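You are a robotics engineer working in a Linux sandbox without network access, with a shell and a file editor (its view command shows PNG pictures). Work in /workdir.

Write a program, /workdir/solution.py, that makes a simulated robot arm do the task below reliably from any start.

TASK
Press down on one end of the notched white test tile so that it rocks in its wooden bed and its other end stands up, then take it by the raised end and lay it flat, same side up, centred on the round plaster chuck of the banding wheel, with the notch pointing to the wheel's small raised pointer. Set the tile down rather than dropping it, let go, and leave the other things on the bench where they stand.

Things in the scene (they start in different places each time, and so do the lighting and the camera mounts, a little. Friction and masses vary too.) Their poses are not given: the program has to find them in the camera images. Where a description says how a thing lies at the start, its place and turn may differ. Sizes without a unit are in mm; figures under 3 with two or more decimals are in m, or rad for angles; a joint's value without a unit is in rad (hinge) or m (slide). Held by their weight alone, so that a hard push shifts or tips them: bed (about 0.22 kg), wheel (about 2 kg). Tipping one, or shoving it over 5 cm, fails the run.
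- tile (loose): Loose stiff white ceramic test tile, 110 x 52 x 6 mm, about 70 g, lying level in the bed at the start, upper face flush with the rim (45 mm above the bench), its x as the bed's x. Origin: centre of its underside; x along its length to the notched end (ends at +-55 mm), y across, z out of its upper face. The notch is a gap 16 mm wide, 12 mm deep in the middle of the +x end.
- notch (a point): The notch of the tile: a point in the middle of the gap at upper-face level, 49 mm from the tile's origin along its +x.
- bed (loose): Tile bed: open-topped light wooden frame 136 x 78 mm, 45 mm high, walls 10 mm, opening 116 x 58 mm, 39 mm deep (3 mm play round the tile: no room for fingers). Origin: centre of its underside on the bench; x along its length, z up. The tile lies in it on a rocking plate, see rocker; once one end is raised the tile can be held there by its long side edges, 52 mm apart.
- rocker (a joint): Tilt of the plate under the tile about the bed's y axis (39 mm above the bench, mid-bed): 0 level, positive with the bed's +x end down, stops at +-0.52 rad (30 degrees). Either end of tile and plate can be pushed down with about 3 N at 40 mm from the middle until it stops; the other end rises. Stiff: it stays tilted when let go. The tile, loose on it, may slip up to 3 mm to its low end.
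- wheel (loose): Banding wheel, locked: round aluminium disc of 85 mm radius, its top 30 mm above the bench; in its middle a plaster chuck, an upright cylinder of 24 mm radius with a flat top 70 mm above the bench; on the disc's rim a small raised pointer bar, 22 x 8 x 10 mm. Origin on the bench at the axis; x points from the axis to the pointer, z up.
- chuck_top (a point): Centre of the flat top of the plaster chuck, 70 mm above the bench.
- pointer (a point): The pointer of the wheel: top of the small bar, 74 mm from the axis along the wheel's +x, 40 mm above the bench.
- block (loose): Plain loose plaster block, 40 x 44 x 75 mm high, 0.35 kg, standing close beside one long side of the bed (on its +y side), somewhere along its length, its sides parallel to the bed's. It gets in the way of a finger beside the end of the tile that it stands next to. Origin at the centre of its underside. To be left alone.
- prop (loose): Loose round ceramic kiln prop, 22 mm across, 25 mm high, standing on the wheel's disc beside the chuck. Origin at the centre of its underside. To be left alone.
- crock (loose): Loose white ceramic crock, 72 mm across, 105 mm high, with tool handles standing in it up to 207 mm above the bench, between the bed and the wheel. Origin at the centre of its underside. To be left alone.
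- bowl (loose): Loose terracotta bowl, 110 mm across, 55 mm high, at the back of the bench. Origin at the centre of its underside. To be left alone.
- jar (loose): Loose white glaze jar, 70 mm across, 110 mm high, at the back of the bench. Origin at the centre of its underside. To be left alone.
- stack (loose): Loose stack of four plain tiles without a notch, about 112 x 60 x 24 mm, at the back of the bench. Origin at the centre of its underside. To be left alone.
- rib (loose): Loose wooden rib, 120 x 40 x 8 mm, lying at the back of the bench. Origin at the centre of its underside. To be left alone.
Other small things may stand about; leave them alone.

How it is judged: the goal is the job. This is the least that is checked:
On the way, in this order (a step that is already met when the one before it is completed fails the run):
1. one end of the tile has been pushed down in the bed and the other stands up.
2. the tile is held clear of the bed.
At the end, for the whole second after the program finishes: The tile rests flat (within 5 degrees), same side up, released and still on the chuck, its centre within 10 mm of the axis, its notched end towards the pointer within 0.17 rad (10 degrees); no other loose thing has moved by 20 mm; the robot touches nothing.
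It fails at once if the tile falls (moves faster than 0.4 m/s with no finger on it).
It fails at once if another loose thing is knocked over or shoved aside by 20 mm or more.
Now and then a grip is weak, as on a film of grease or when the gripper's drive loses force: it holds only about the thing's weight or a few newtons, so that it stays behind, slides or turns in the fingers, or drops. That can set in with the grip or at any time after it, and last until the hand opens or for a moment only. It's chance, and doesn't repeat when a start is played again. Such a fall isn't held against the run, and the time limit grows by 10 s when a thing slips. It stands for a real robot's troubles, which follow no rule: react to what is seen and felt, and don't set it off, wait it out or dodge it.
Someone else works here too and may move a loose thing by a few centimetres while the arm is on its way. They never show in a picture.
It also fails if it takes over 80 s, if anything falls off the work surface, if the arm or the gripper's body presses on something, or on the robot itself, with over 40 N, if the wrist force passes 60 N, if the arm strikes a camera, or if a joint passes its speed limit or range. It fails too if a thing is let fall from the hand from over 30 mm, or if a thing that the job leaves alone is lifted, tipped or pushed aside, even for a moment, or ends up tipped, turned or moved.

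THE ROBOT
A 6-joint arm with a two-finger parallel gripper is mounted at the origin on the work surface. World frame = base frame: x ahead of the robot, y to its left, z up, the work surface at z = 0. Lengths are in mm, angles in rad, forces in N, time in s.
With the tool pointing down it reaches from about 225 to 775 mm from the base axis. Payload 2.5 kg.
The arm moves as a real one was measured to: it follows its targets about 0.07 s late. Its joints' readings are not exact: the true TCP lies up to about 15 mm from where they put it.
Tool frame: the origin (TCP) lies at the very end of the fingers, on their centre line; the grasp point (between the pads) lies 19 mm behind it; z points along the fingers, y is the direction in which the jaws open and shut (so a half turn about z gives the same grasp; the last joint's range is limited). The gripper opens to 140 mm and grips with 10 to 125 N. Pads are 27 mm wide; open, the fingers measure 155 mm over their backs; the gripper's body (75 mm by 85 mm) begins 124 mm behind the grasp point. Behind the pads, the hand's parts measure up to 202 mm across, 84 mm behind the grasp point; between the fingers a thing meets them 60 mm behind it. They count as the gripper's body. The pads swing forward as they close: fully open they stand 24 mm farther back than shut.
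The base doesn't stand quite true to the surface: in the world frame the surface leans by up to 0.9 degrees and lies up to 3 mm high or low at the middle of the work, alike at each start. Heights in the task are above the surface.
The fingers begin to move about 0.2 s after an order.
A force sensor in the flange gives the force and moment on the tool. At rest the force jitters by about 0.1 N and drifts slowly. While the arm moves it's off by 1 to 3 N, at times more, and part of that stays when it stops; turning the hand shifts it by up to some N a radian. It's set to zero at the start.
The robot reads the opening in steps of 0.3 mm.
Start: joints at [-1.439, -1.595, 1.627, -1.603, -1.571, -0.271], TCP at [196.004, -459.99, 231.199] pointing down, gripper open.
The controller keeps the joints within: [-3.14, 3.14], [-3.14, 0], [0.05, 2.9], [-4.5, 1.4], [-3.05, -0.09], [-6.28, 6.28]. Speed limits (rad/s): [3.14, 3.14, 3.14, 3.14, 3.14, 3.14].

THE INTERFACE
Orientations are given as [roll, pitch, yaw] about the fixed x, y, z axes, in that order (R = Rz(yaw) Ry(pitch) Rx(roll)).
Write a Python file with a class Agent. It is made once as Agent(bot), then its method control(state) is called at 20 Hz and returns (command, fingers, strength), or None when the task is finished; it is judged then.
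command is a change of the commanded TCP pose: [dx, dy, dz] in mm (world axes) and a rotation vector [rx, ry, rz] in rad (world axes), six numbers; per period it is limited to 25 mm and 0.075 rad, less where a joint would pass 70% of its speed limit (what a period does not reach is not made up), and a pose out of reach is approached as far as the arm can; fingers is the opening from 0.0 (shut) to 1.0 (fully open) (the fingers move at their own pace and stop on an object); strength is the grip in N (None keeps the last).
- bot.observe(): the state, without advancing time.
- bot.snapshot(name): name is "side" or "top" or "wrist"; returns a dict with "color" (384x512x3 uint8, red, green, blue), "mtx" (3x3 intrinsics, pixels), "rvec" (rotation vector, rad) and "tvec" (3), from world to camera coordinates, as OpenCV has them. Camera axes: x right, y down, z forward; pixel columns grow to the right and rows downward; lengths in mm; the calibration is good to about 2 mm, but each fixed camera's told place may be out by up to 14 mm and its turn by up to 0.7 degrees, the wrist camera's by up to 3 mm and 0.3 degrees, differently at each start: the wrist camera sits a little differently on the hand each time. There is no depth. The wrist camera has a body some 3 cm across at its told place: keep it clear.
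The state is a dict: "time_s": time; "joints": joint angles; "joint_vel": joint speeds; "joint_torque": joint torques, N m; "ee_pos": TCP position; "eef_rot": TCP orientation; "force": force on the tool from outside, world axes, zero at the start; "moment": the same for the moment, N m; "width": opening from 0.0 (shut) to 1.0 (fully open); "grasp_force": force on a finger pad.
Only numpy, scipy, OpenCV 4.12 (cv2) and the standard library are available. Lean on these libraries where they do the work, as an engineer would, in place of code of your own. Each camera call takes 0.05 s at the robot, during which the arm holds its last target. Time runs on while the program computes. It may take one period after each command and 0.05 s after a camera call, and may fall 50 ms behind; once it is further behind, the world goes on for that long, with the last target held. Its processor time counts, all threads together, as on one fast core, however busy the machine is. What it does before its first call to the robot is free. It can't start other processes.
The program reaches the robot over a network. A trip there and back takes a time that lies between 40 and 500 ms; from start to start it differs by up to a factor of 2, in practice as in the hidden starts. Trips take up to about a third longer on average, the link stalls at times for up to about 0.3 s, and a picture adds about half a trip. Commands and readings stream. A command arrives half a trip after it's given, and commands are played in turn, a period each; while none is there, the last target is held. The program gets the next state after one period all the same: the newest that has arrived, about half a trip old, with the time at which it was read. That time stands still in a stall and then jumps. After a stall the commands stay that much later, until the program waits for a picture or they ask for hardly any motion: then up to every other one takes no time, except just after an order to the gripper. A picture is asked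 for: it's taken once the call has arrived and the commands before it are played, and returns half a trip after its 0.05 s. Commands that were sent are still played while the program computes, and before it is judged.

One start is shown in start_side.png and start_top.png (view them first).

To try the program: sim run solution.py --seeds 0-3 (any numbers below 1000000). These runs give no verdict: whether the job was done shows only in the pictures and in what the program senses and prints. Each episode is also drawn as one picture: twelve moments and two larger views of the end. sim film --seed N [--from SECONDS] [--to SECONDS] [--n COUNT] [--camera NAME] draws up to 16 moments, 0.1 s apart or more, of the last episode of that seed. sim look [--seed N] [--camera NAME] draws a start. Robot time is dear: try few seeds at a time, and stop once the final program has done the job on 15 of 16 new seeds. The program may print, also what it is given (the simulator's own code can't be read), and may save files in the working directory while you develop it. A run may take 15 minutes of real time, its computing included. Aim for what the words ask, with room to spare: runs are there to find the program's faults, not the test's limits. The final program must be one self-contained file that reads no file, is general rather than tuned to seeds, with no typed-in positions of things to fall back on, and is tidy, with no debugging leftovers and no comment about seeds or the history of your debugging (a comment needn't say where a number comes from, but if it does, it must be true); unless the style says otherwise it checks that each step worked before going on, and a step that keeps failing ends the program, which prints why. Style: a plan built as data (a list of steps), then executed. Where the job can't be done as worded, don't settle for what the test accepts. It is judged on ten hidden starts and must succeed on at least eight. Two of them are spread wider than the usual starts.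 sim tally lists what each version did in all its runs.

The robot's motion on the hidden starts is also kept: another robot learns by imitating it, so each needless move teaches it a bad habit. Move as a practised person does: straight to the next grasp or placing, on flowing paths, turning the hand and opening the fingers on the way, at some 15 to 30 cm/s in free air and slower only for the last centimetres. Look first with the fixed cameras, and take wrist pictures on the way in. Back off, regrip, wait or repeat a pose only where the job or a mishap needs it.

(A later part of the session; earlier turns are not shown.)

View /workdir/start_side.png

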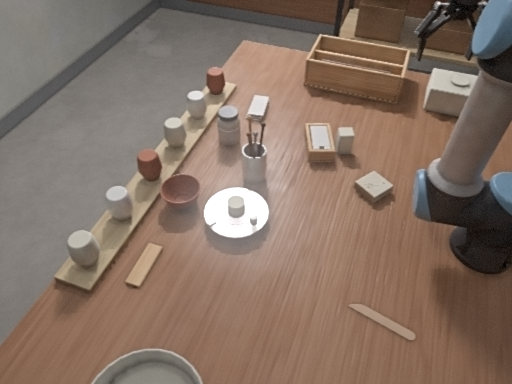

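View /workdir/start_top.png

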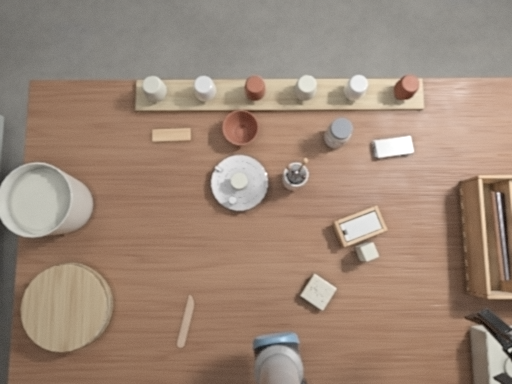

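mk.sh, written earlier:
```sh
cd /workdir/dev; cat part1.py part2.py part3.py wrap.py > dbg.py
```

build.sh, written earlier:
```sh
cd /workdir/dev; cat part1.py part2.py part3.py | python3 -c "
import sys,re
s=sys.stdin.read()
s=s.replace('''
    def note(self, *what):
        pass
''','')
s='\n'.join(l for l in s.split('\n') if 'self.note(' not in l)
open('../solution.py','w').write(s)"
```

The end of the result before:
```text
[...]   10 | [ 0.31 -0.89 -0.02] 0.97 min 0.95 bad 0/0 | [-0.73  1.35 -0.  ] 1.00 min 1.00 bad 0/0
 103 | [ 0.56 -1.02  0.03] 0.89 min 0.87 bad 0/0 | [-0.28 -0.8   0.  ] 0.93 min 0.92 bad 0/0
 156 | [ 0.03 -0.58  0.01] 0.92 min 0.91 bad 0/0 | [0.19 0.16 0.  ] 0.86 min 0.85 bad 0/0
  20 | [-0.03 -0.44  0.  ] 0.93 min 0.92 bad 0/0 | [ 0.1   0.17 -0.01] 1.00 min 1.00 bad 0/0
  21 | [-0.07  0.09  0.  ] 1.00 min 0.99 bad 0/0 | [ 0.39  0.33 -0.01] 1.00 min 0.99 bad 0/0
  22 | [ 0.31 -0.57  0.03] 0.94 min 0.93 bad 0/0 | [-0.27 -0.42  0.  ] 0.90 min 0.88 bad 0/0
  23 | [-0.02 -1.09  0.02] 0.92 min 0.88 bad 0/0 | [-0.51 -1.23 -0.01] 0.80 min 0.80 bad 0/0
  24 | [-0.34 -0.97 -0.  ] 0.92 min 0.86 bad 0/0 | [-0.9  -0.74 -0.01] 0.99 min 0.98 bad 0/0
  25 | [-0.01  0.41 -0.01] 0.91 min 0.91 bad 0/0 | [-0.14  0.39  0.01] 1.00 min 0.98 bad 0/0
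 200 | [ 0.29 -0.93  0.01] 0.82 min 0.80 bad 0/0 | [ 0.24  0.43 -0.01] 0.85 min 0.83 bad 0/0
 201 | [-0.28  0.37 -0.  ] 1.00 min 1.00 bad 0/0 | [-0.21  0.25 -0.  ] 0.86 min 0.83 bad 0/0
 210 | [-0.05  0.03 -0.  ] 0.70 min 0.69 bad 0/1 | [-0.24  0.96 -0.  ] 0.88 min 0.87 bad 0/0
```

```bash
cd /workdir/dev && python3 - <<'P'
s=open('part1.py').read()
def rep(a,b):
    global s
    assert s.count(a)==1,a
    s=s.replace(a,b)
rep('''class View:
''','''def fading(feature):
    """The contrast of an edge across which a feature falls off from the inside to the outside."""
    return lambda inner, outer: feature(inner) - feature(outer)


def difference(inner, outer):
    """The contrast of an edge of either sign, in light or in tint: the tile is creamier than metal."""
    step = inner - outer
    return np.hypot(step[..., 2], 2 * (step[..., :2].mean(-1) - step[..., 2]))


class View:
''')
rep('''reaches, feature=blueness, either_way=False):
    """Refine a pose so that the model's edges lie where the feature falls off outwards.''','''reaches, contrast=fading(blueness)):
    """Refine a pose so that the model's edges lie where the contrast is highest.''')
rep('''        profile = feature(sum(view.pixels(scan + k * along[:, None]) for k in (-1, 0, 1)) / 3)
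        fall, offsets = profile[:, :-4] - profile[:, 4:], offsets[2:-2]
        fall = abs(fall) if either_way else fall
''','''        colors = sum(view.pixels(scan + k * along[:, None]) for k in (-1, 0, 1)) / 3
        fall, offsets = contrast(colors[:, :-4], colors[:, 4:]), offsets[2:-2]
''')
rep('''    """Fit the long edges, slide the tile lengthwise to where its ends show best, then fit it all."""
''','''    """Fit the long edges, slide the tile lengthwise to where its ends show best, then fit it all.

    either_way is for a tile whose background may be as light as itself, or lighter.
    """
    coarse, fine, clear = (difference, difference, 20) if either_way else (fading(pallor), fading(blueness), 40)
''')
rep("(reach, 3), pallor, either_way)","(reach, 3), coarse)")
rep('''    inner, outer = (pallor(view.colors(apply(frame(pose), points + k * outward))) for k in (-1, 1))
    fall = abs(inner - outer) if either_way else np.maximum(inner - outer, 0)
    scores = (np.tanh(fall / 40) *''','''    fall = coarse(*(view.colors(apply(frame(pose), points + k * outward)) for k in (-1, 1)))
    scores = (np.tanh(np.maximum(fall, 0) / clear) *''')
rep("(3, 2, 2), blueness, either_way) for","(3, 2, 2), fine) for")
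rep("(3, 2), either_way=True))","(3, 2), difference))")
open('part1.py','w').write(s)
s=open('part3.py').read()
rep("lambda colors: -colors[..., 0])","fading(lambda colors: -colors[..., 0]))")
rep('''            fit = max([fit, *fits], key=lambda fit: fit.support)
''','''            best = max(fits, key=lambda fit: fit.support)
            fit = best if best.support > fit.support + 0.1 else fit
''')
open('part3.py','w').write(s)
P
grep -n "either_way" part*.py | grep -v -e old -e part1x; python3 t19.py > new.out &
cat > t20.py <<'P'
import sys
from lib import *
if len(sys.argv)>1: exec(open(sys.argv[1]).read())
for s in (1,2,3,4,5,6,10,103,156,20,21,22,23,24,25,200,201,210):
    log,sh=run(s); out='%4d'%s
    for x in sh:
        if x[1]!='wrist' or x[0]=='survey': continue
        iw,ih,h=views(x); m=x[4]; n=int(m['notch']); o=tile_outline(n)
        if x[0]=='find_tile':
            t=search_tile(iw,12); out+=' | find %s'%(None if t is None else np.round(t,1))
        elif x[0] in('carry','check_hold'):
            f=fit_tile(ih,o,m['held'],(3,1,3,.01,.05,.01),5,True); out+=' | %s %s %.2f'%(x[0][:3],np.round((f.pose-m['held'])[[0,2,4]],2),f.support)
        elif x[0]=='go_to_raised_end':
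            n=int(sh[3][4]['notch']) if 0 else [int(y[4]['notch']) for y in sh if y[0] in('carry','find_tile')][0]; o=tile_outline(n)
            e=shifted(shifted(m['bed'],pitch=.52),x=7); o=o[o[:,0,0]<30]; f=fit_tile(iw,o,e,(2,2,1,.05,.04,FIXED),5); out+=' | up %.1f %.2f'%(relative(f.pose,e)[0],f.support)
    print(out)
P
python3 t20.py part1_old.py > o1.out & python3 t20.py > o2.out & python3 t9.py > t9.new 2>&1; wait; cat new.out; echo; cat o1.out; echo; cat o2.out; tail -5 t9.new; cat t9.py | head -30
```

```text
part1.py:288:def fit_tile(view, outline, guess, spread, reach, either_way=False):
part1.py:291:    either_way is for a tile whose background may be as light as itself, or lighter.
part1.py:293:    coarse, fine, clear = (difference, difference, 20) if either_way else (fading(pallor), fading(blueness), 40)
part1.py:347:        pose, support = fit_tile(view, tile_outline(0), guess, spread, 5, either_way=True)
part3.py:140:        fit = fit_tile(in_hand, outline, self.held, spread, 5, either_way=True)
part3.py:142:            fits = [fit_tile(in_hand, outline, swung(self.held, angle), spread, 5, either_way=True)
part3.py:555:                                 (5, 5, 2, 0.1, 0.02, 0.02), 6, either_way=True)
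part3.py:629:        tile, support = fit_tile(view, tile_outline(notch), tile, (8, 8, 8, 0.1, 0.1, 0.05), 8, either_way=True)
   1 | [11.53 -1.68 -0.01] 0.88 min 0.89 bad 0/0 | [10.92  3.43 -0.01] 0.96 min 0.96 bad 0/0
   2 | [11.71 -2.14 -0.  ] 1.00 min 0.97 bad 0/0 | [11.48  3.99 -0.01] 0.98 min 0.99 bad 0/0
   3 | [ 0.16 -0.6  -0.01] 0.98 min 0.98 bad 0/0 | [ 0.03 -1.31  0.01] 1.00 min 1.00 bad 0/0
   4 | [ 0.13 -0.14 -0.01] 0.81 min 0.79 bad 0/0 | [-0.1   0.35  0.  ] 1.00 min 1.00 bad 0/0
   5 | [ 0.1  -0.8  -0.01] 1.00 min 0.99 bad 0/0 | [-0.43 -0.19  0.01] 1.00 min 1.00 bad 0/0
   6 | [-0.09 -0.56  0.02] 1.00 min 1.00 bad 0/0 | [0.64 0.47 0.  ] 1.00 min 1.00 bad 0/0
  10 | [ 0.31 -0.88 -0.02] 0.97 min 0.96 bad 0/0 | [-0.74  1.35 -0.  ] 1.00 min 1.00 bad 0/0
 103 | [ 0.5  -1.09  0.03] 0.89 min 0.87 bad 0/0 | [-0.33 -0.7   0.  ] 0.96 min 0.93 bad 0/0
 156 | [ 0.03 -0.59  0.01] 0.94 min 0.93 bad 0/0 | [0.18 0.19 0.  ] 0.86 min 0.87 bad 0/0
  20 | [-0.03 -0.43  0.  ] 0.93 min 0.92 bad 0/0 | [ 0.1   0.17 -0.01] 1.00 min 1.00 bad 0/0
  21 | [-0.05 -0.01 -0.  ] 1.00 min 0.99 bad 0/0 | [ 0.39  0.33 -0.01] 1.00 min 0.99 bad 0/0
  22 | [ 0.31 -0.57  0.03] 0.94 min 0.92 bad 0/0 | [-0.27 -0.36  0.  ] 0.97 min 0.91 bad 0/0
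  23 | [ 0.01 -1.05  0.03] 0.91 min 0.89 bad 0/0 | [-0.51 -1.25 -0.01] 0.84 min 0.81 bad 0/0
  24 | [-0.32 -0.83 -0.01] 0.92 min 0.88 bad 0/0 | [-0.89 -0.73 -0.01] 0.98 min 0.98 bad 0/0
  25 | [-0.    0.41 -0.01] 0.91 min 0.91 bad 0/0 | [-0.11  0.29  0.01] 1.00 min 0.97 bad 0/0
 200 | [ 0.29 -1.    0.01] 0.82 min 0.82 bad 0/0 | [ 0.24  0.46 -0.  ] 0.88 min 0.88 bad 0/0
 201 | [-0.29  0.4  -0.  ] 1.00 min 1.00 bad 0/0 | [-0.35  0.4  -0.  ] 0.83 min 0.84 bad 0/0
 210 | [-0.01  0.08  0.  ] 0.77 min 0.76 bad 0/0 | [-0.24  0.83 -0.  ] 0.88 min 0.88 bad 0/0

   1 | up 0.9 1.00 | car [10.34 -2.91 -0.  ] 0.99
   2 | up 0.3 1.00 | car [10.49 -1.44 -0.  ] 0.97
   3 | up 1.1 0.87 | car [ 1.04 -1.41  0.02] 0.95
   4 | up 1.2 1.00 | car [ 0.03 -1.75  0.01] 0.97
   5 | up 0.3 0.93 | car [-0.7  -2.31 -0.02] 0.98
   6 | up 1.8 1.00 | car [ 0.25 -0.34 -0.  ] 0.98
  10 | up -0.9 1.00 | car [-1.43 -4.33  0.01] 0.98
 103 | up 0.9 0.88 | car [ 0.07  0.36 -0.02] 0.93
 156 | up 0.8 1.00 | car [-0.12  0.02 -0.02] 0.93
  20 | up 0.9 1.00 | che [ 3.97 -2.93 -0.01] 0.75 | up 0.6 0.96 | car [ 0.34 -1.5  -0.05] 0.98
  21 | up 0.2 0.93 | che [-6.79  1.08 -0.  ] 0.13 | find [552.8  71.9  13.8  -2.3   0.    0. ] | car [-0.35 -4.62  0.  ] 0.96
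  22 | up 2.1 0.96 | che [ 0.85  0.47 -0.  ] 0.28 | find [587.5 -37.   19.7   1.4   0.1  -0. ] | car [-0.14 -3.57 -0.  ] 0.92
  23 | up 0.3 1.00 | che [16.56 -2.86  0.01] 0.07 | find [561.4  16.9   9.9   1.2   0.    0. ] | car [-0.09 -0.88 -0.02] 0.90
  24 | up 2.3 0.92 | car [-0.15  0.07 -0.04] 0.96
  25 | up -2.6 0.96 | find [442.9 270.5  13.6   5.4  -0.1   0. ] | che [-1.37 -2.01 -0.01] 0.99 | car [-0.33 -0.65  0.  ] 0.96 | che [ 0.02  0.06 -0.  ] 0.96 | car [-0.03  0.06  0.  ] 0.96
 200 | up -2.3 0.97 | car [ 3.25 -2.11 -0.01] 0.88
 201 | up 0.1 1.00 | car [ 0.42 -1.06  0.01] 0.96
 210 | up -1.4 0.95 | car [ 1.36 -1.25 -0.01] 0.95

   1 | up 1.0 1.00 | car [10.36 -2.58 -0.  ] 1.00
   2 | up 0.4 1.00 | car [10.49 -0.98 -0.  ] 1.00
   3 | up 1.2 0.95 | car [ 1.05 -1.28  0.02] 0.98
   4 | up 1.2 1.00 | car [ 0.1  -1.45  0.02] 0.97
   5 | up 0.3 0.93 | car [-0.64 -2.02 -0.01] 1.00
   6 | up 1.9 1.00 | car [ 0.25 -0.18 -0.  ] 0.98
  10 | up -1.0 1.00 | car [-1.22 -3.58  0.02] 0.99
 103 | up 0.9 0.93 | car [ 0.16  0.46 -0.01] 0.93
 156 | up 0.8 1.00 | car [-0.09 -0.01 -0.02] 0.93
  20 | up 0.9 1.00 | che [ 4.36 -6.86 -0.01] 0.74 | up 0.6 0.96 | car [ 0.35 -1.13 -0.05] 1.00
  21 | up 0.2 0.93 | che [-6.05  0.18 -0.  ] 0.20 | find [552.9  71.9  14.6  -2.3   0.    0. ] | car [-0.38 -3.91  0.  ] 1.00
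  22 | up 2.1 0.96 | che [ 0.71 -1.32 -0.02] 0.29 | find [587.5 -36.9  19.4   1.4   0.1  -0. ] | car [ 0.23 -3.3   0.01] 0.92
  23 | up 0.4 1.00 | che [20.37 -4.46  0.02] 0.08 | find [561.4  16.9  10.    1.2   0.    0. ] | car [-0.07 -0.76 -0.02] 0.92
  24 | up 2.3 0.92 | car [-0.14  0.23 -0.04] 0.97
  25 | up -2.6 0.96 | find [443.  270.4  13.7   5.4  -0.1   0. ] | che [-1.17 -1.45 -0.02] 1.00 | car [-0.11 -0.01 -0.  ] 0.99 | che [ 0.24  0.71 -0.01] 1.00 | car [ 0.27  1.01 -0.01] 1.00
 200 | up -2.2 0.97 | car [ 3.29 -1.94 -0.  ] 0.91
 201 | up -0.1 1.00 | car [ 0.5  -0.26  0.01] 1.00
 210 | up -1.3 0.96 | car [ 1.32 -0.89 -0.02] 0.99
103 0.98 3.7 [ 567. -162.] [561. 359.] dcrock 178.0 362.0 [43. 77.] 1 [(2.21, 1.0), (1.08, 1.0)]
104 1.0 11.8 [590. 308.] [ 502. -256.] dcrock 337.0 235.0 [-36.  73.] 1 [(2.16, 1.0), (1.19, 0.9)]
105 1.0 3.9 [ 415. -208.] [550. 223.] dcrock 245.0 236.0 [ 6. 71.] 1 [(2.17, 1.0), (0.96, 0.99)]
106 0.98 4.0 [623. 222.] [ 503. -252.] dcrock 252.0 237.0 [12. 72.] 1 [(2.35, 1.0), (1.0, 1.0)]
107 1.0 1.3 [491. 296.] [ 396. -285.] dcrock 241.0 348.0 [19. 77.] 1 [(2.22, 1.0), (0.88, 1.0)]
from t8 import *
exec(open('part1x.py').read())
import time,t8
t8.View=View
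ims=[]
for i,v in enumerate(tops()):
    t=time.process_time(); DBG.clear()
    w,sup=find_wheel(v,(520,0),(300,520),0,20 if i>11 else FIXED)
    a=pointer_evidence(v,w); bed=find_bed(v,(520,0),(300,520)); cr=find_crock(v,bed,w); bl=find_block(v,bed)
    rank=np.argmin([np.hypot(*(g-bed)[:2]) for g in tile_guesses(v,(520,0),(300,520),39,9)])
    print(i,round(sup,2),round(float(a.max()/second(a)),1),bed[:2].round(),w[:2].round(),'dcrock',np.hypot(*(cr-bed[:2])).round(),np.hypot(*(cr-w[:2])).round(),bl[0][:2].round(),rank,sorted(DBG)[::-1][:2])
    im=v.image[...,::-1].astype('u1').copy()
    k=BEARINGS[a.argmax()]
    for p,c in((w[:3]+[95*np.cos(k),95*np.sin(k),38],(0,0,255)),(np.r_[cr,105],(0,255,0)),(shifted(bed,x=75)[:3],(255,0,0))):
        cv2.circle(im,tuple(int(round(x)) for x in v.project(p[None])[0]),2,c,-1)
    im=im[115:265,105:435]; cv2.putText(im,str(i),(0,12),0,.45,(0,0,0)); ims.append(im)
for n,o in(('a',0),('b',54)): cv2.imwrite(f'../pics/{n}.png',np.vstack([np.hstack(ims[o+i*6:o+i*6+6]) for i in range(9)]))
```

```bash
cd /workdir/dev && cat > t21.py <<'P'
import t8, numpy as np, time
from util import *
O,N={},{}
exec(open('part1_old.py').read(),O); exec(open('part1.py').read(),N)
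t8.View=N['View']; worst=0; tt=0
for i,v in enumerate(t8.tops()):
    a=O['find_bed'](v,(520,0),(300,520)); t=time.process_time(); b=N['find_bed'](v,(520,0),(300,520)); tt=max(tt,time.process_time()-t)
    d=np.hypot(*(a-b)[:2]); r=abs(N['wrap'](a[3]-b[3]))
    if d>2 or r>.05: print(i,d,r)
print(i+1,'layouts',tt)
from lib import *
for s in (3,4,5,6,10,103,156,20,21,22,23,24,25,200,201,210):
    log,sh=run(s); x=[x for x in sh if x[0]=='go_to_bed'][0]; iw,ih,h=views(x); m=x[4]
    n=[int(y[4]['notch']) for y in sh if y[0] in('carry','find_tile')][0]
    g=tile_guesses(iw,m['bed'][:2],(80,80),39,1)[0]; g[3]=h[3]+wrap(2*(g[3]-h[3]))/2
    a,b=(D['fit_tile'](iw,tile_outline(n),g,(10,10,10,.2,.01,.01),10) for D in(O,N)); print(s,(a.pose-b.pose)[:4],round(a.support,2),round(b.support,2))
P
python3 t21.py; sh build.sh; sh mk.sh; awk 'length>120' ../solution.py
```

```text
108 layouts 0.144347432
3 [ 0.005  0.01  -0.216 -0.002] 1.0 1.0
4 [-0.003  0.01   0.143  0.   ] 1.0 1.0
5 [ 0.007 -0.055  0.227  0.   ] 1.0 1.0
6 [ 0.015 -0.041 -0.168  0.001] 1.0 1.0
10 [-0.005 -0.016  0.26  -0.   ] 1.0 1.0
103 [ 0.006 -0.003  0.113  0.   ] 1.0 1.0
156 [-0.021 -0.032  0.267  0.   ] 1.0 1.0
20 [ 0.209 -0.015  0.367  0.001] 1.0 1.0
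21 [-0.002  0.011  0.073  0.   ] 1.0 1.0
22 [-0.002 -0.022  0.301  0.   ] 1.0 1.0
23 [0.001 0.014 0.195 0.   ] 1.0 1.0
24 [-0.08   0.035  0.52   0.   ] 1.0 1.0
25 [-0.109  0.127 -0.47   0.002] 1.0 1.0
200 [0. 0. 0. 0.] 1.0 1.0
201 [ 0.004 -0.005  0.02  -0.   ] 1.0 1.0
210 [ 0.004 -0.003  0.124 -0.   ] 1.0 1.0
```

```bash
cd /workdir && sim run solution.py --seeds 212-215 && python3 dev/crop.py 212 213 214 215
```

View /workdir/pics/a.png

```text
seed 212: ran (13.67 s, 0.11 s of it while the program computed)
  peaks (forces smoothed over 0.04 s; joint_speed as a share of its limit): {'wrist_N': 13.84, 'joint_speed': 0.41}
  printed:
    The tile lies on the chuck, 0.6 mm from the axis.
seed 213: ran (15.09 s, 0.1 s of it while the program computed)
  peaks (forces smoothed over 0.04 s; joint_speed as a share of its limit): {'wrist_N': 7.49, 'joint_speed': 0.53}
  printed:
    The tile lies on the chuck, 0.4 mm from the axis.
seed 214: ran (14.65 s, 0.08 s of it while the program computed)
  peaks (forces smoothed over 0.04 s; joint_speed as a share of its limit): {'wrist_N': 10.74, 'joint_speed': 0.53}
  printed:
    The tile lies on the chuck, 0.6 mm from the axis.
seed 215: ran (16.13 s, 0.11 s of it while the program computed)
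  peaks (forces smoothed over 0.04 s; joint_speed as a share of its limit): {'wrist_N': 11.34, 'joint_speed': 0.28}
  printed:
    The tile lies on the chuck, 0.8 mm from the axis.
seed 212 drawn, picture: /workdir/pics/film_55_212.png
seed 213 drawn, picture: /workdir/pics/film_55_213.png
seed 214 drawn, picture: /workdir/pics/film_55_214.png
seed 215 drawn, picture: /workdir/pics/film_55_215.png
4 run
```

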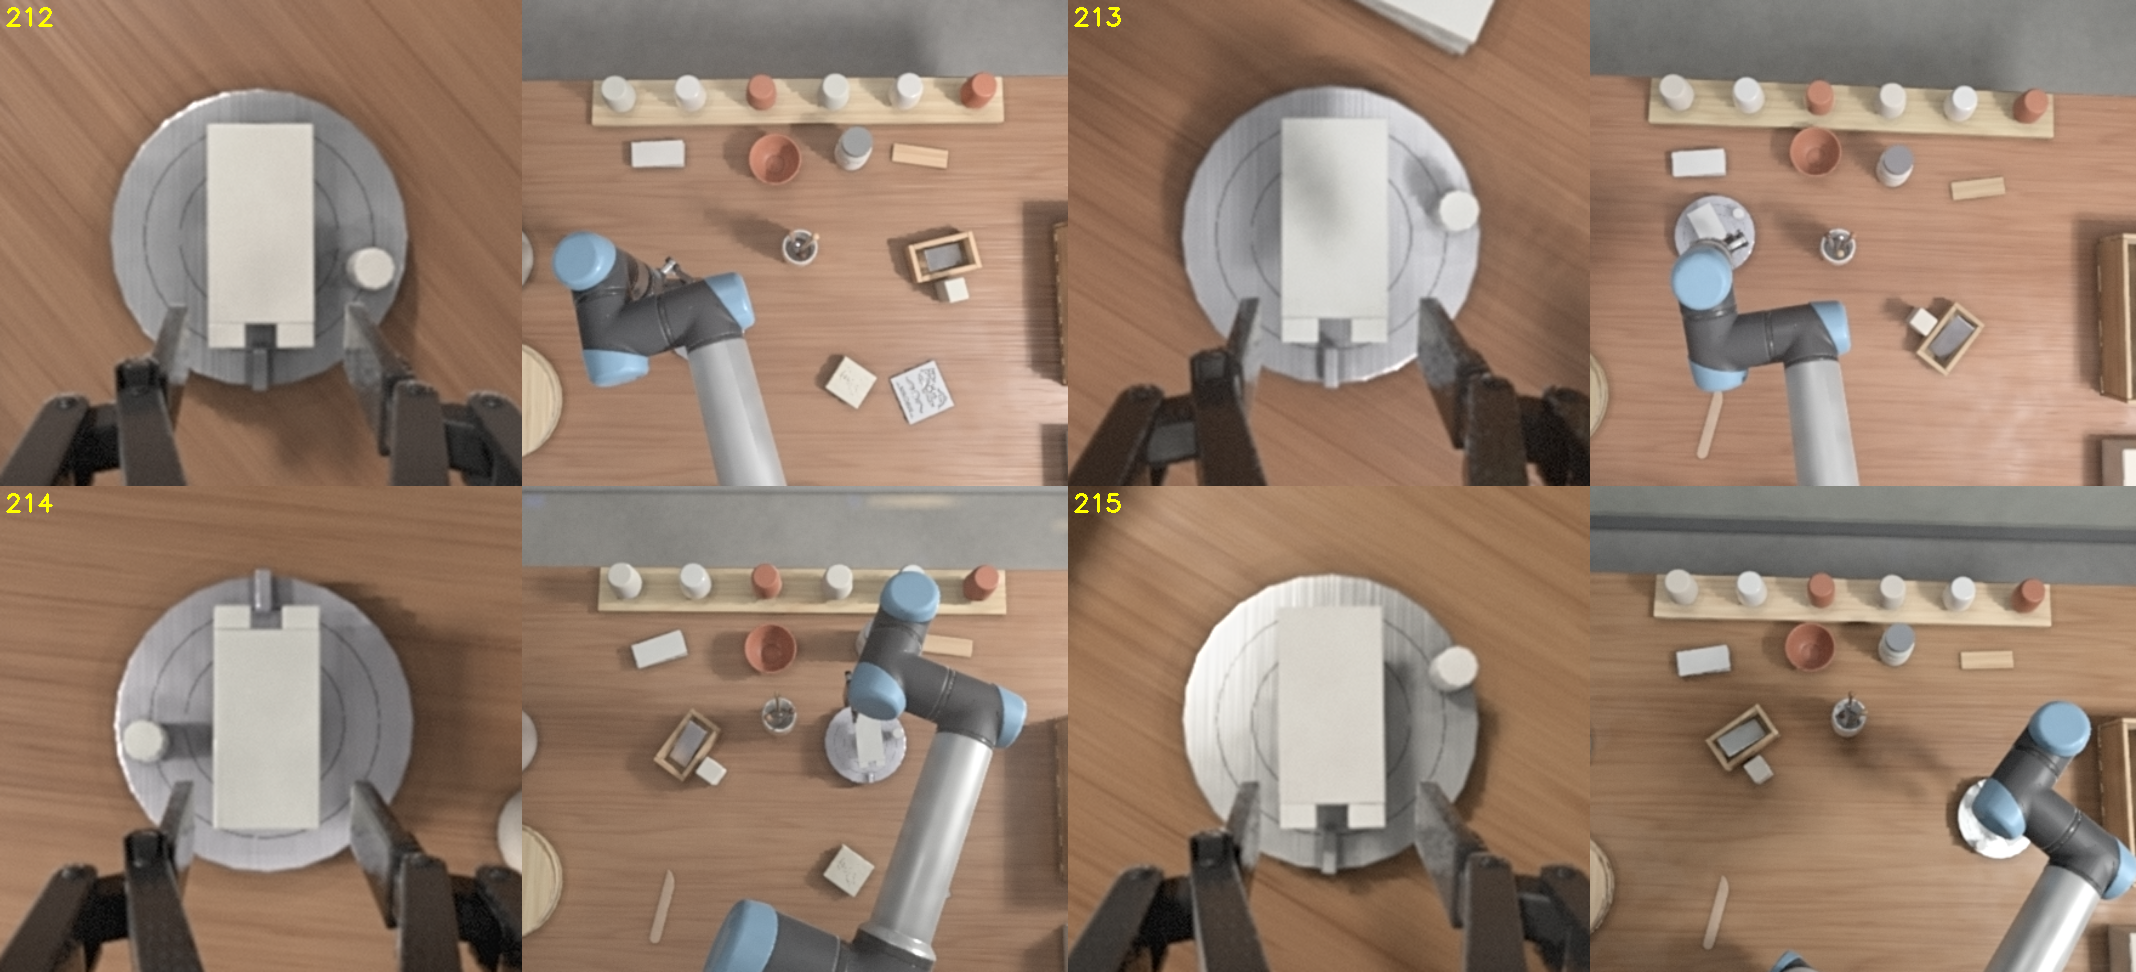

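```bash
cd /workdir && sim run solution.py --seeds 216-219 && python3 dev/crop.py 216 217 218 219
```

View /workdir/pics/a.png

```text
seed 216: ran (15.35 s, 0.13 s of it while the program computed)
  peaks (forces smoothed over 0.04 s; joint_speed as a share of its limit): {'wrist_N': 9.28, 'joint_speed': 0.33}
  printed:
    The tile lies on the chuck, 0.1 mm from the axis.
seed 217: ran (15.92 s, 0.12 s of it while the program computed)
  peaks (forces smoothed over 0.04 s; joint_speed as a share of its limit): {'wrist_N': 12.38, 'joint_speed': 0.26}
  printed:
    The tile lies on the chuck, 1.0 mm from the axis.
seed 218: ran (15.82 s, 0.12 s of it while the program computed)
  peaks (forces smoothed over 0.04 s; joint_speed as a share of its limit): {'wrist_N': 8.99, 'joint_speed': 0.57}
  printed:
    The tile lies on the chuck, 0.7 mm from the axis.
seed 219: ran (14.88 s, 0.12 s of it while the program computed)
  peaks (forces smoothed over 0.04 s; joint_speed as a share of its limit): {'wrist_N': 10.74, 'joint_speed': 0.55}
  printed:
    The tile lies on the chuck, 0.4 mm from the axis.
seed 216 drawn, picture: /workdir/pics/film_59_216.png
seed 217 drawn, picture: /workdir/pics/film_59_217.png
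seed 218 drawn, picture: /workdir/pics/film_59_218.png
seed 219 drawn, picture: /workdir/pics/film_59_219.png
4 run
```

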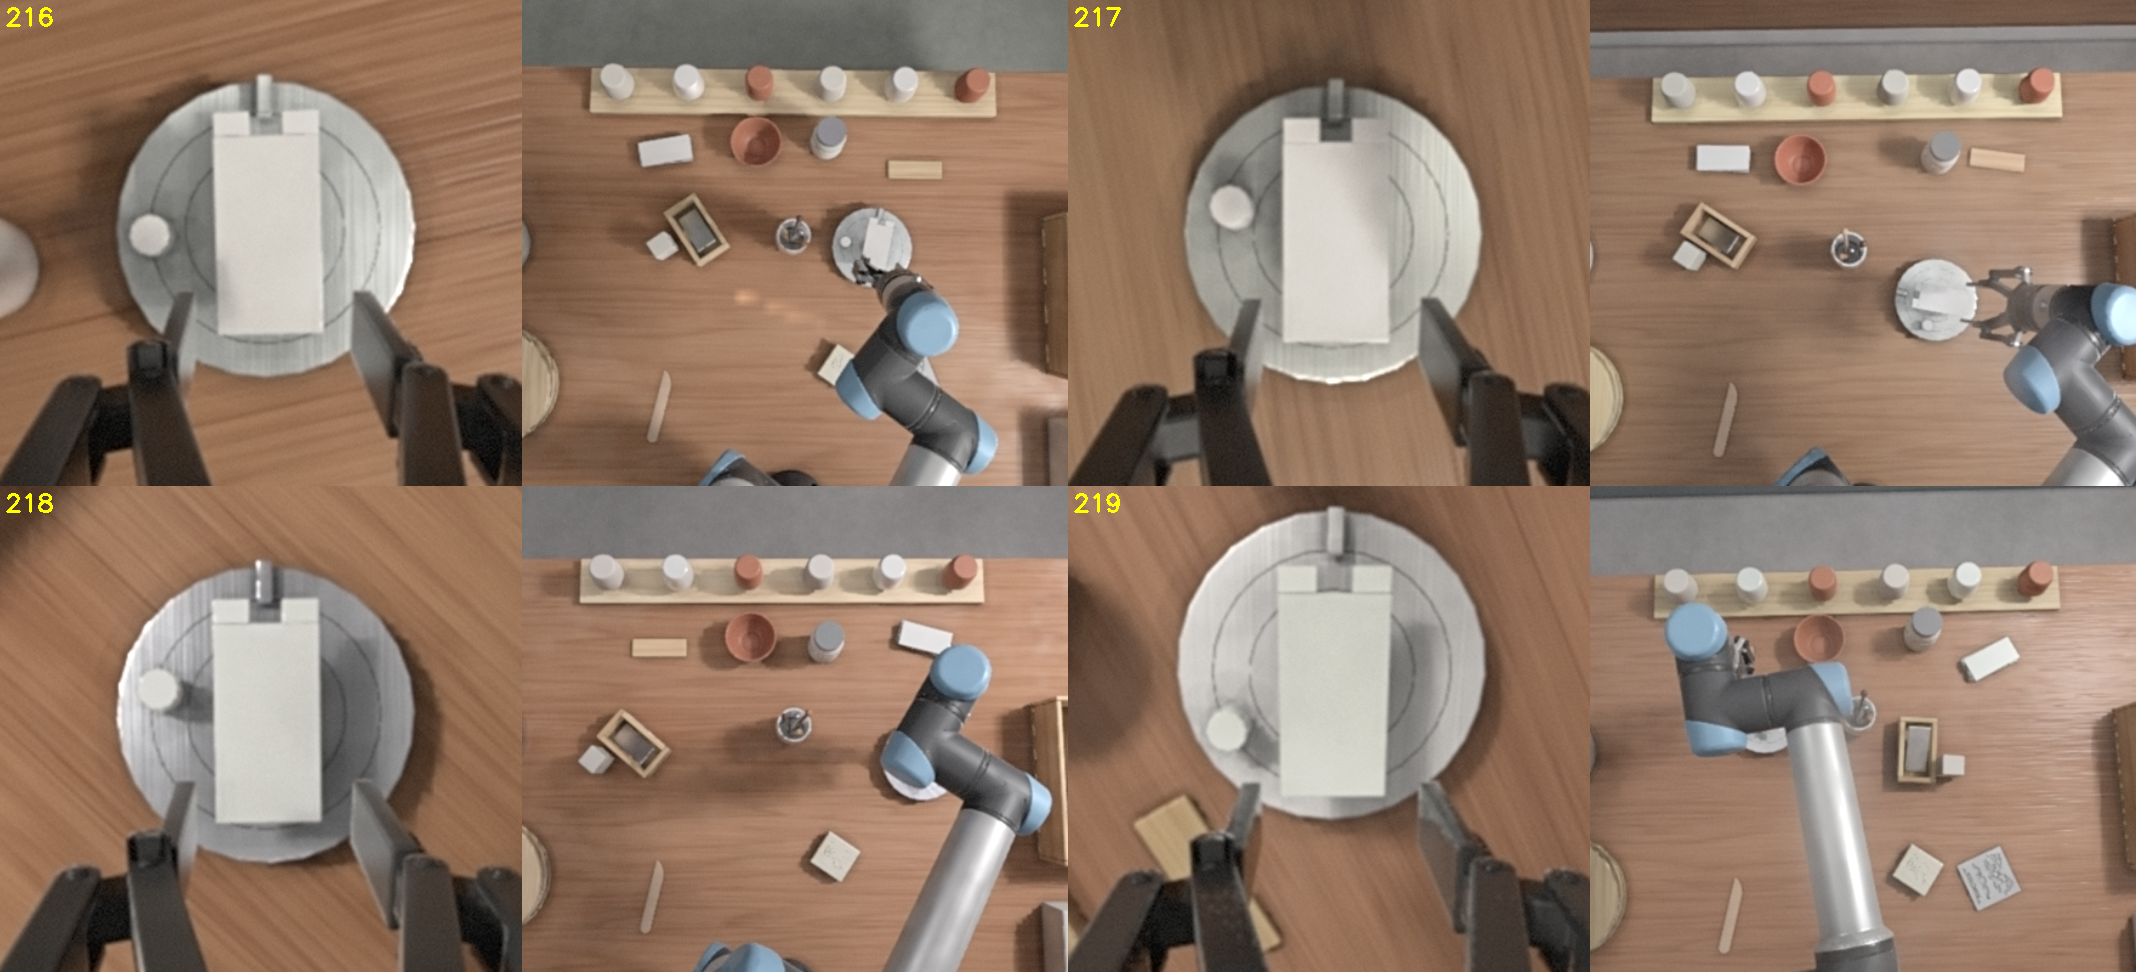

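```bash
cd /workdir && sim run solution.py --seeds 220-223 && python3 dev/crop.py 220 221 222 223
```

View /workdir/pics/a.png

```text
seed 220: ran (14.62 s, 0.18 s of it while the program computed)
  peaks (forces smoothed over 0.04 s; joint_speed as a share of its limit): {'wrist_N': 7.5, 'joint_speed': 0.32}
  printed:
    The tile lies on the chuck, 0.3 mm from the axis.
seed 221: ran (16.04 s, 0.18 s of it while the program computed)
  peaks (forces smoothed over 0.04 s; joint_speed as a share of its limit): {'wrist_N': 13.07, 'joint_speed': 0.32}
  printed:
    The tile lies on the chuck, 1.1 mm from the axis.
seed 222: ran (13.89 s, 0.12 s of it while the program computed)
  peaks (forces smoothed over 0.04 s; joint_speed as a share of its limit): {'wrist_N': 11.0, 'joint_speed': 0.56}
  printed:
    The tile lies on the chuck, 1.5 mm from the axis.
seed 223: ran (13.92 s, 0.1 s of it while the program computed)
  peaks (forces smoothed over 0.04 s; joint_speed as a share of its limit): {'wrist_N': 9.39, 'joint_speed': 0.32}
  printed:
    The tile lies on the chuck, 0.3 mm from the axis.
seed 220 drawn, picture: /workdir/pics/film_63_220.png
seed 221 drawn, picture: /workdir/pics/film_63_221.png
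seed 222 drawn, picture: /workdir/pics/film_63_222.png
seed 223 drawn, picture: /workdir/pics/film_63_223.png
4 run
```

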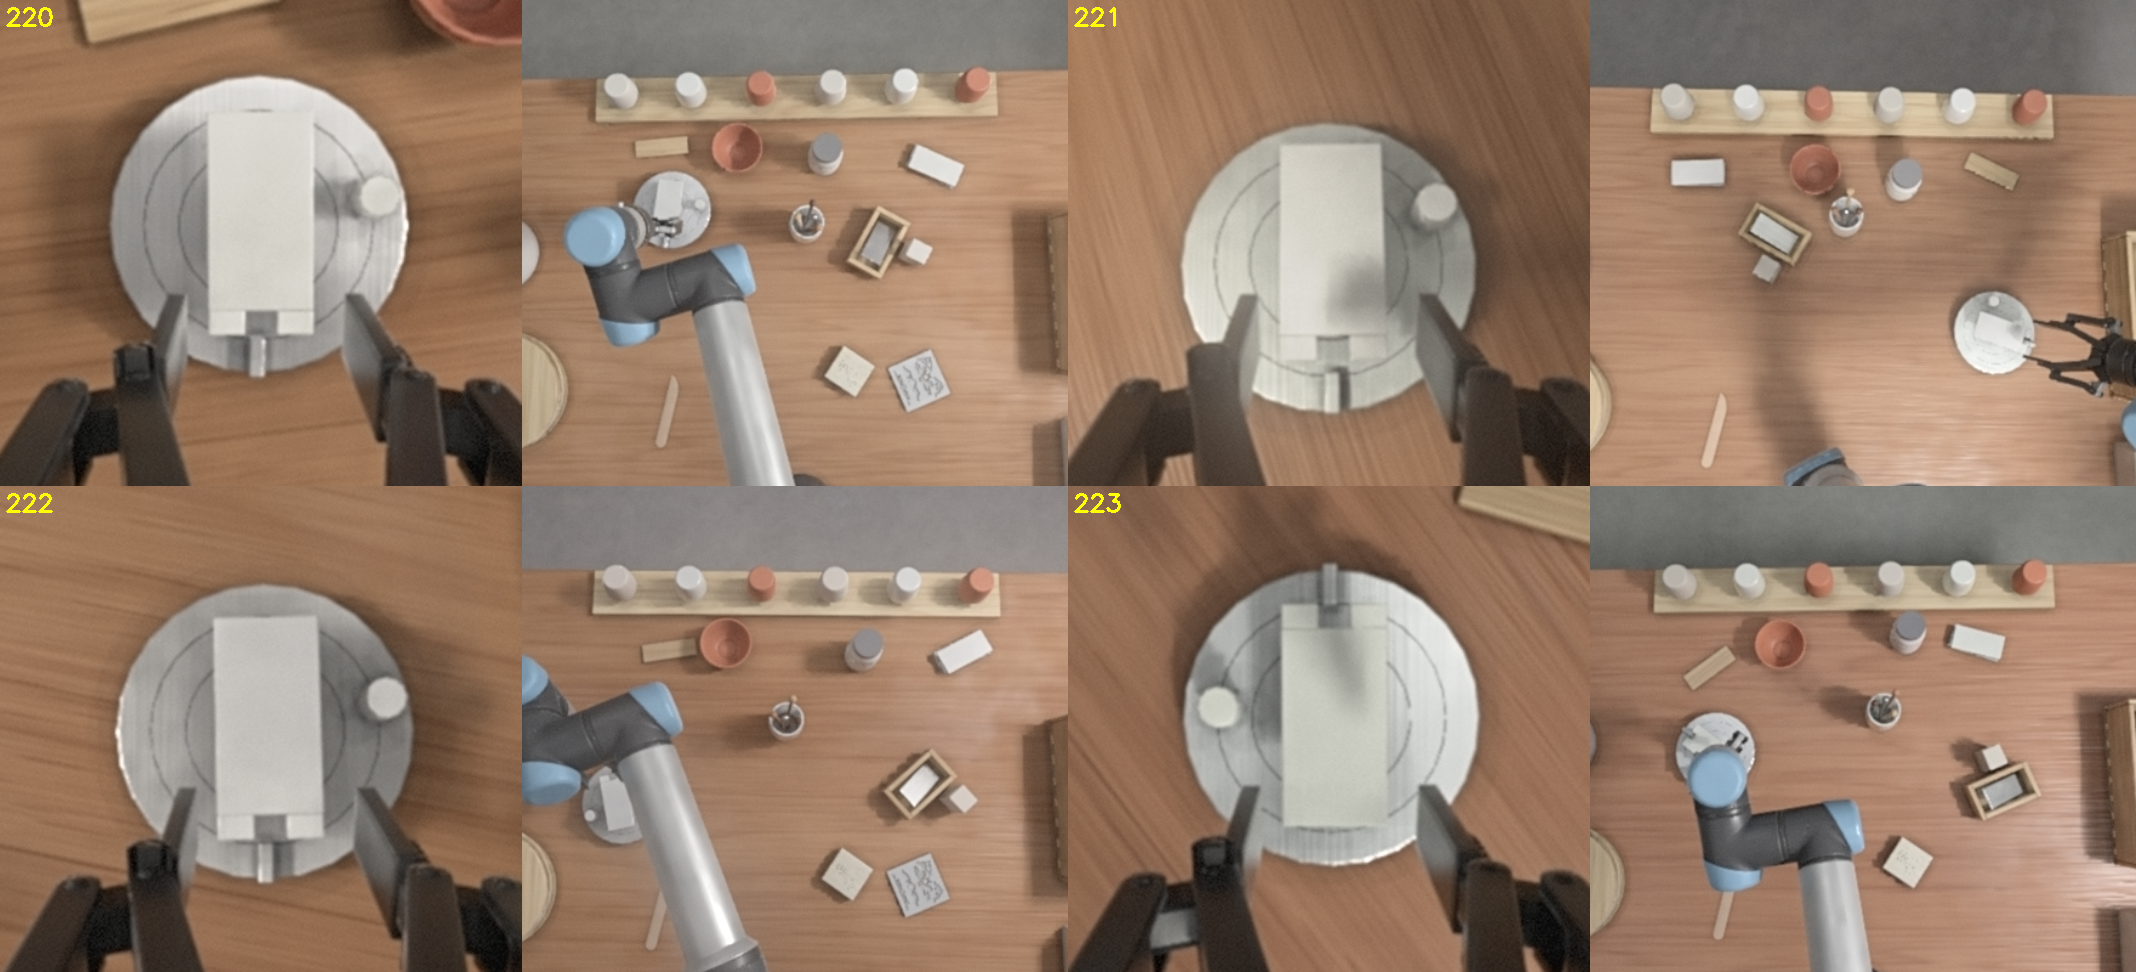

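```bash
cd /workdir && sim run solution.py --seeds 224-227 && python3 dev/crop.py 224 225 226 227; sim tally | tail -4
```

View /workdir/pics/a.png

```text
seed 224: ran (14.42 s, 0.11 s of it while the program computed)
  peaks (forces smoothed over 0.04 s; joint_speed as a share of its limit): {'wrist_N': 10.23, 'joint_speed': 0.56}
  printed:
    The tile lies on the chuck, 1.3 mm from the axis.
seed 225: ran (19.1 s, 0.12 s of it while the program computed)
  peaks (forces smoothed over 0.04 s; joint_speed as a share of its limit): {'wrist_N': 10.59, 'joint_speed': 0.43}
  printed:
    Setback at 'carry it to the wheel': the pointer is not to be seen.
    Setback at 'line up over the chuck': the pointer lies elsewhere.
    The tile lies on the chuck, 0.7 mm from the axis.
seed 226: ran (15.65 s, 0.13 s of it while the program computed)
  peaks (forces smoothed over 0.04 s; joint_speed as a share of its limit): {'wrist_N': 10.65, 'joint_speed': 0.47}
  printed:
    The tile lies on the chuck, 0.4 mm from the axis.
seed 227: ran (15.98 s, 0.12 s of it while the program computed)
  peaks (forces smoothed over 0.04 s; joint_speed as a share of its limit): {'wrist_N': 8.86, 'joint_speed': 0.54}
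  printed:
    The tile lies on the chuck, 0.8 mm from the axis.
seed 224 drawn, picture: /workdir/pics/film_67_224.png
seed 225 drawn, picture: /workdir/pics/film_67_225.png
seed 226 drawn, picture: /workdir/pics/film_67_226.png
seed 227 drawn, picture: /workdir/pics/film_67_227.png
4 run
version 15, dev/dbg.py: 2 runs, on seeds 200-201; peak wrist force 9 N, highest fall 0 mm, largest shift of a thing to be left alone 0 mm
version 16, solution.py: 8 runs, on seeds 204-211; peak wrist force 14 N, highest fall 0 mm, largest shift of a thing to be left alone 0 mm
version 17, dev/dbg.py: 1 runs, on seeds 210; peak wrist force 11 N, highest fall 0 mm, largest shift of a thing to be left alone 0 mm
version 18, solution.py as it stands: 16 runs, on seeds 212-227; peak wrist force 14 N, highest fall 0 mm, largest shift of a thing to be left alone 0 mm
```

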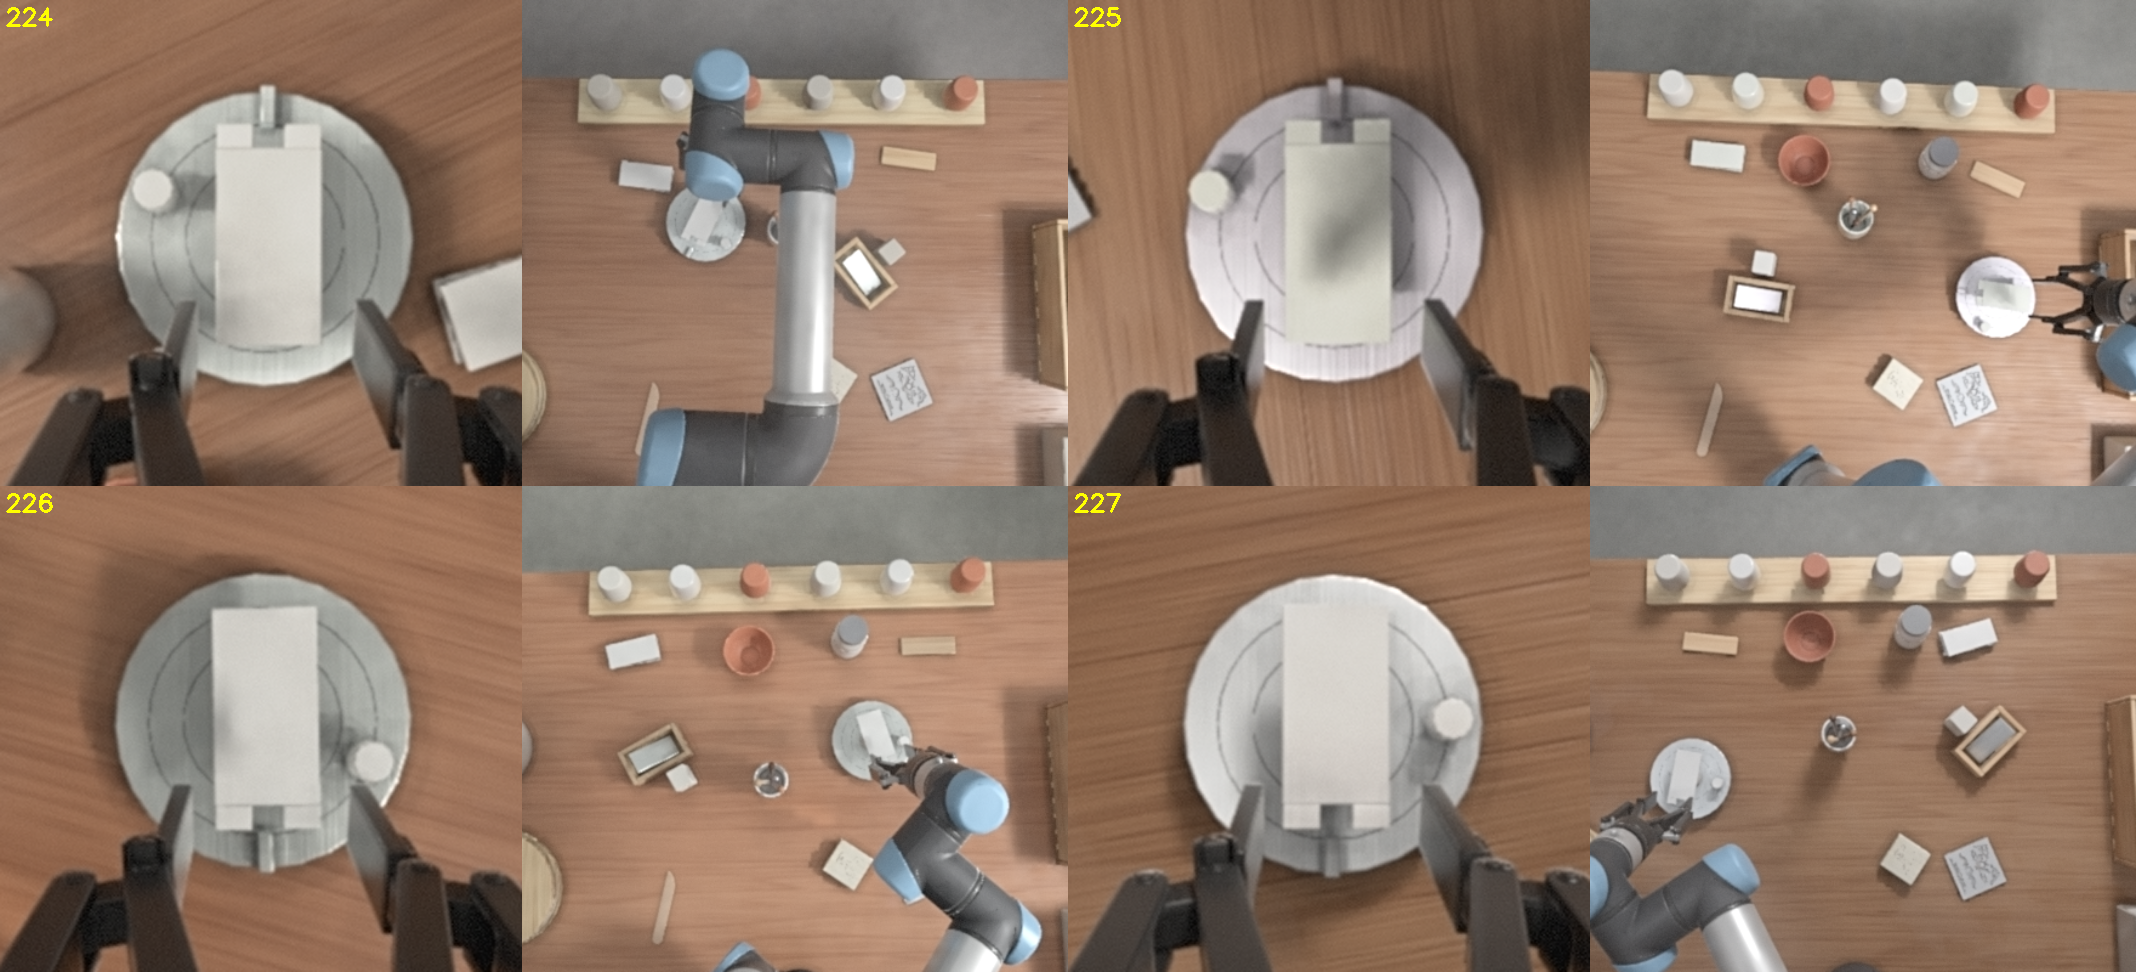

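```bash
cd /workdir && sim film --seed 225 --from 8 --to 17 --n 16 --camera wrist; grep -n -i -E "seed|debug|note\(|open\(|pickle|TODO" solution.py; grep -n "^import\|^from" solution.py; wc -l solution.py
```

```text
picture: /workdir/pics/part_5_225.png
9:from collections import Counter, namedtuple
10:from itertools import product
12:import cv2
13:import numpy as np
14:from scipy import ndimage
15:from scipy.spatial.transform import Rotation
1227 solution.py
```

View /workdir/pics/part_5_225.png

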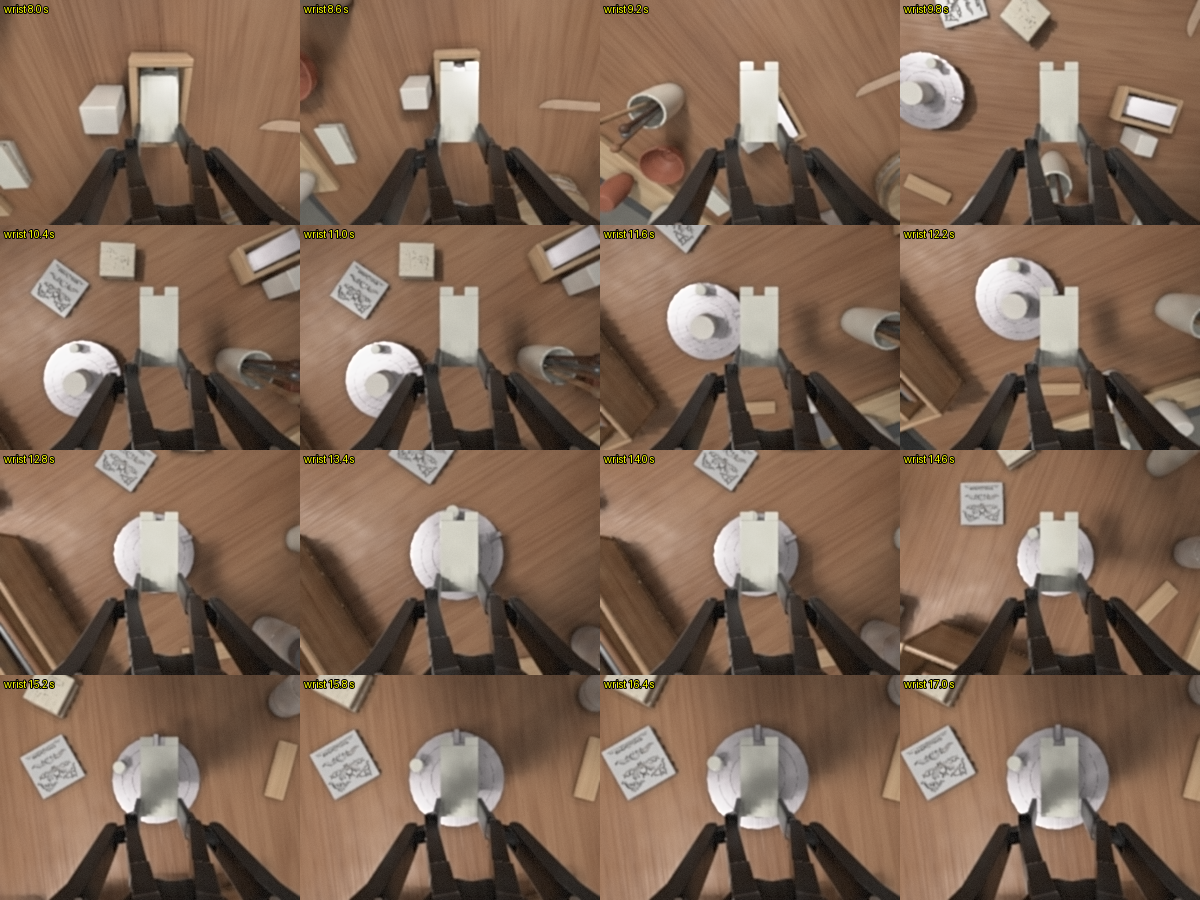

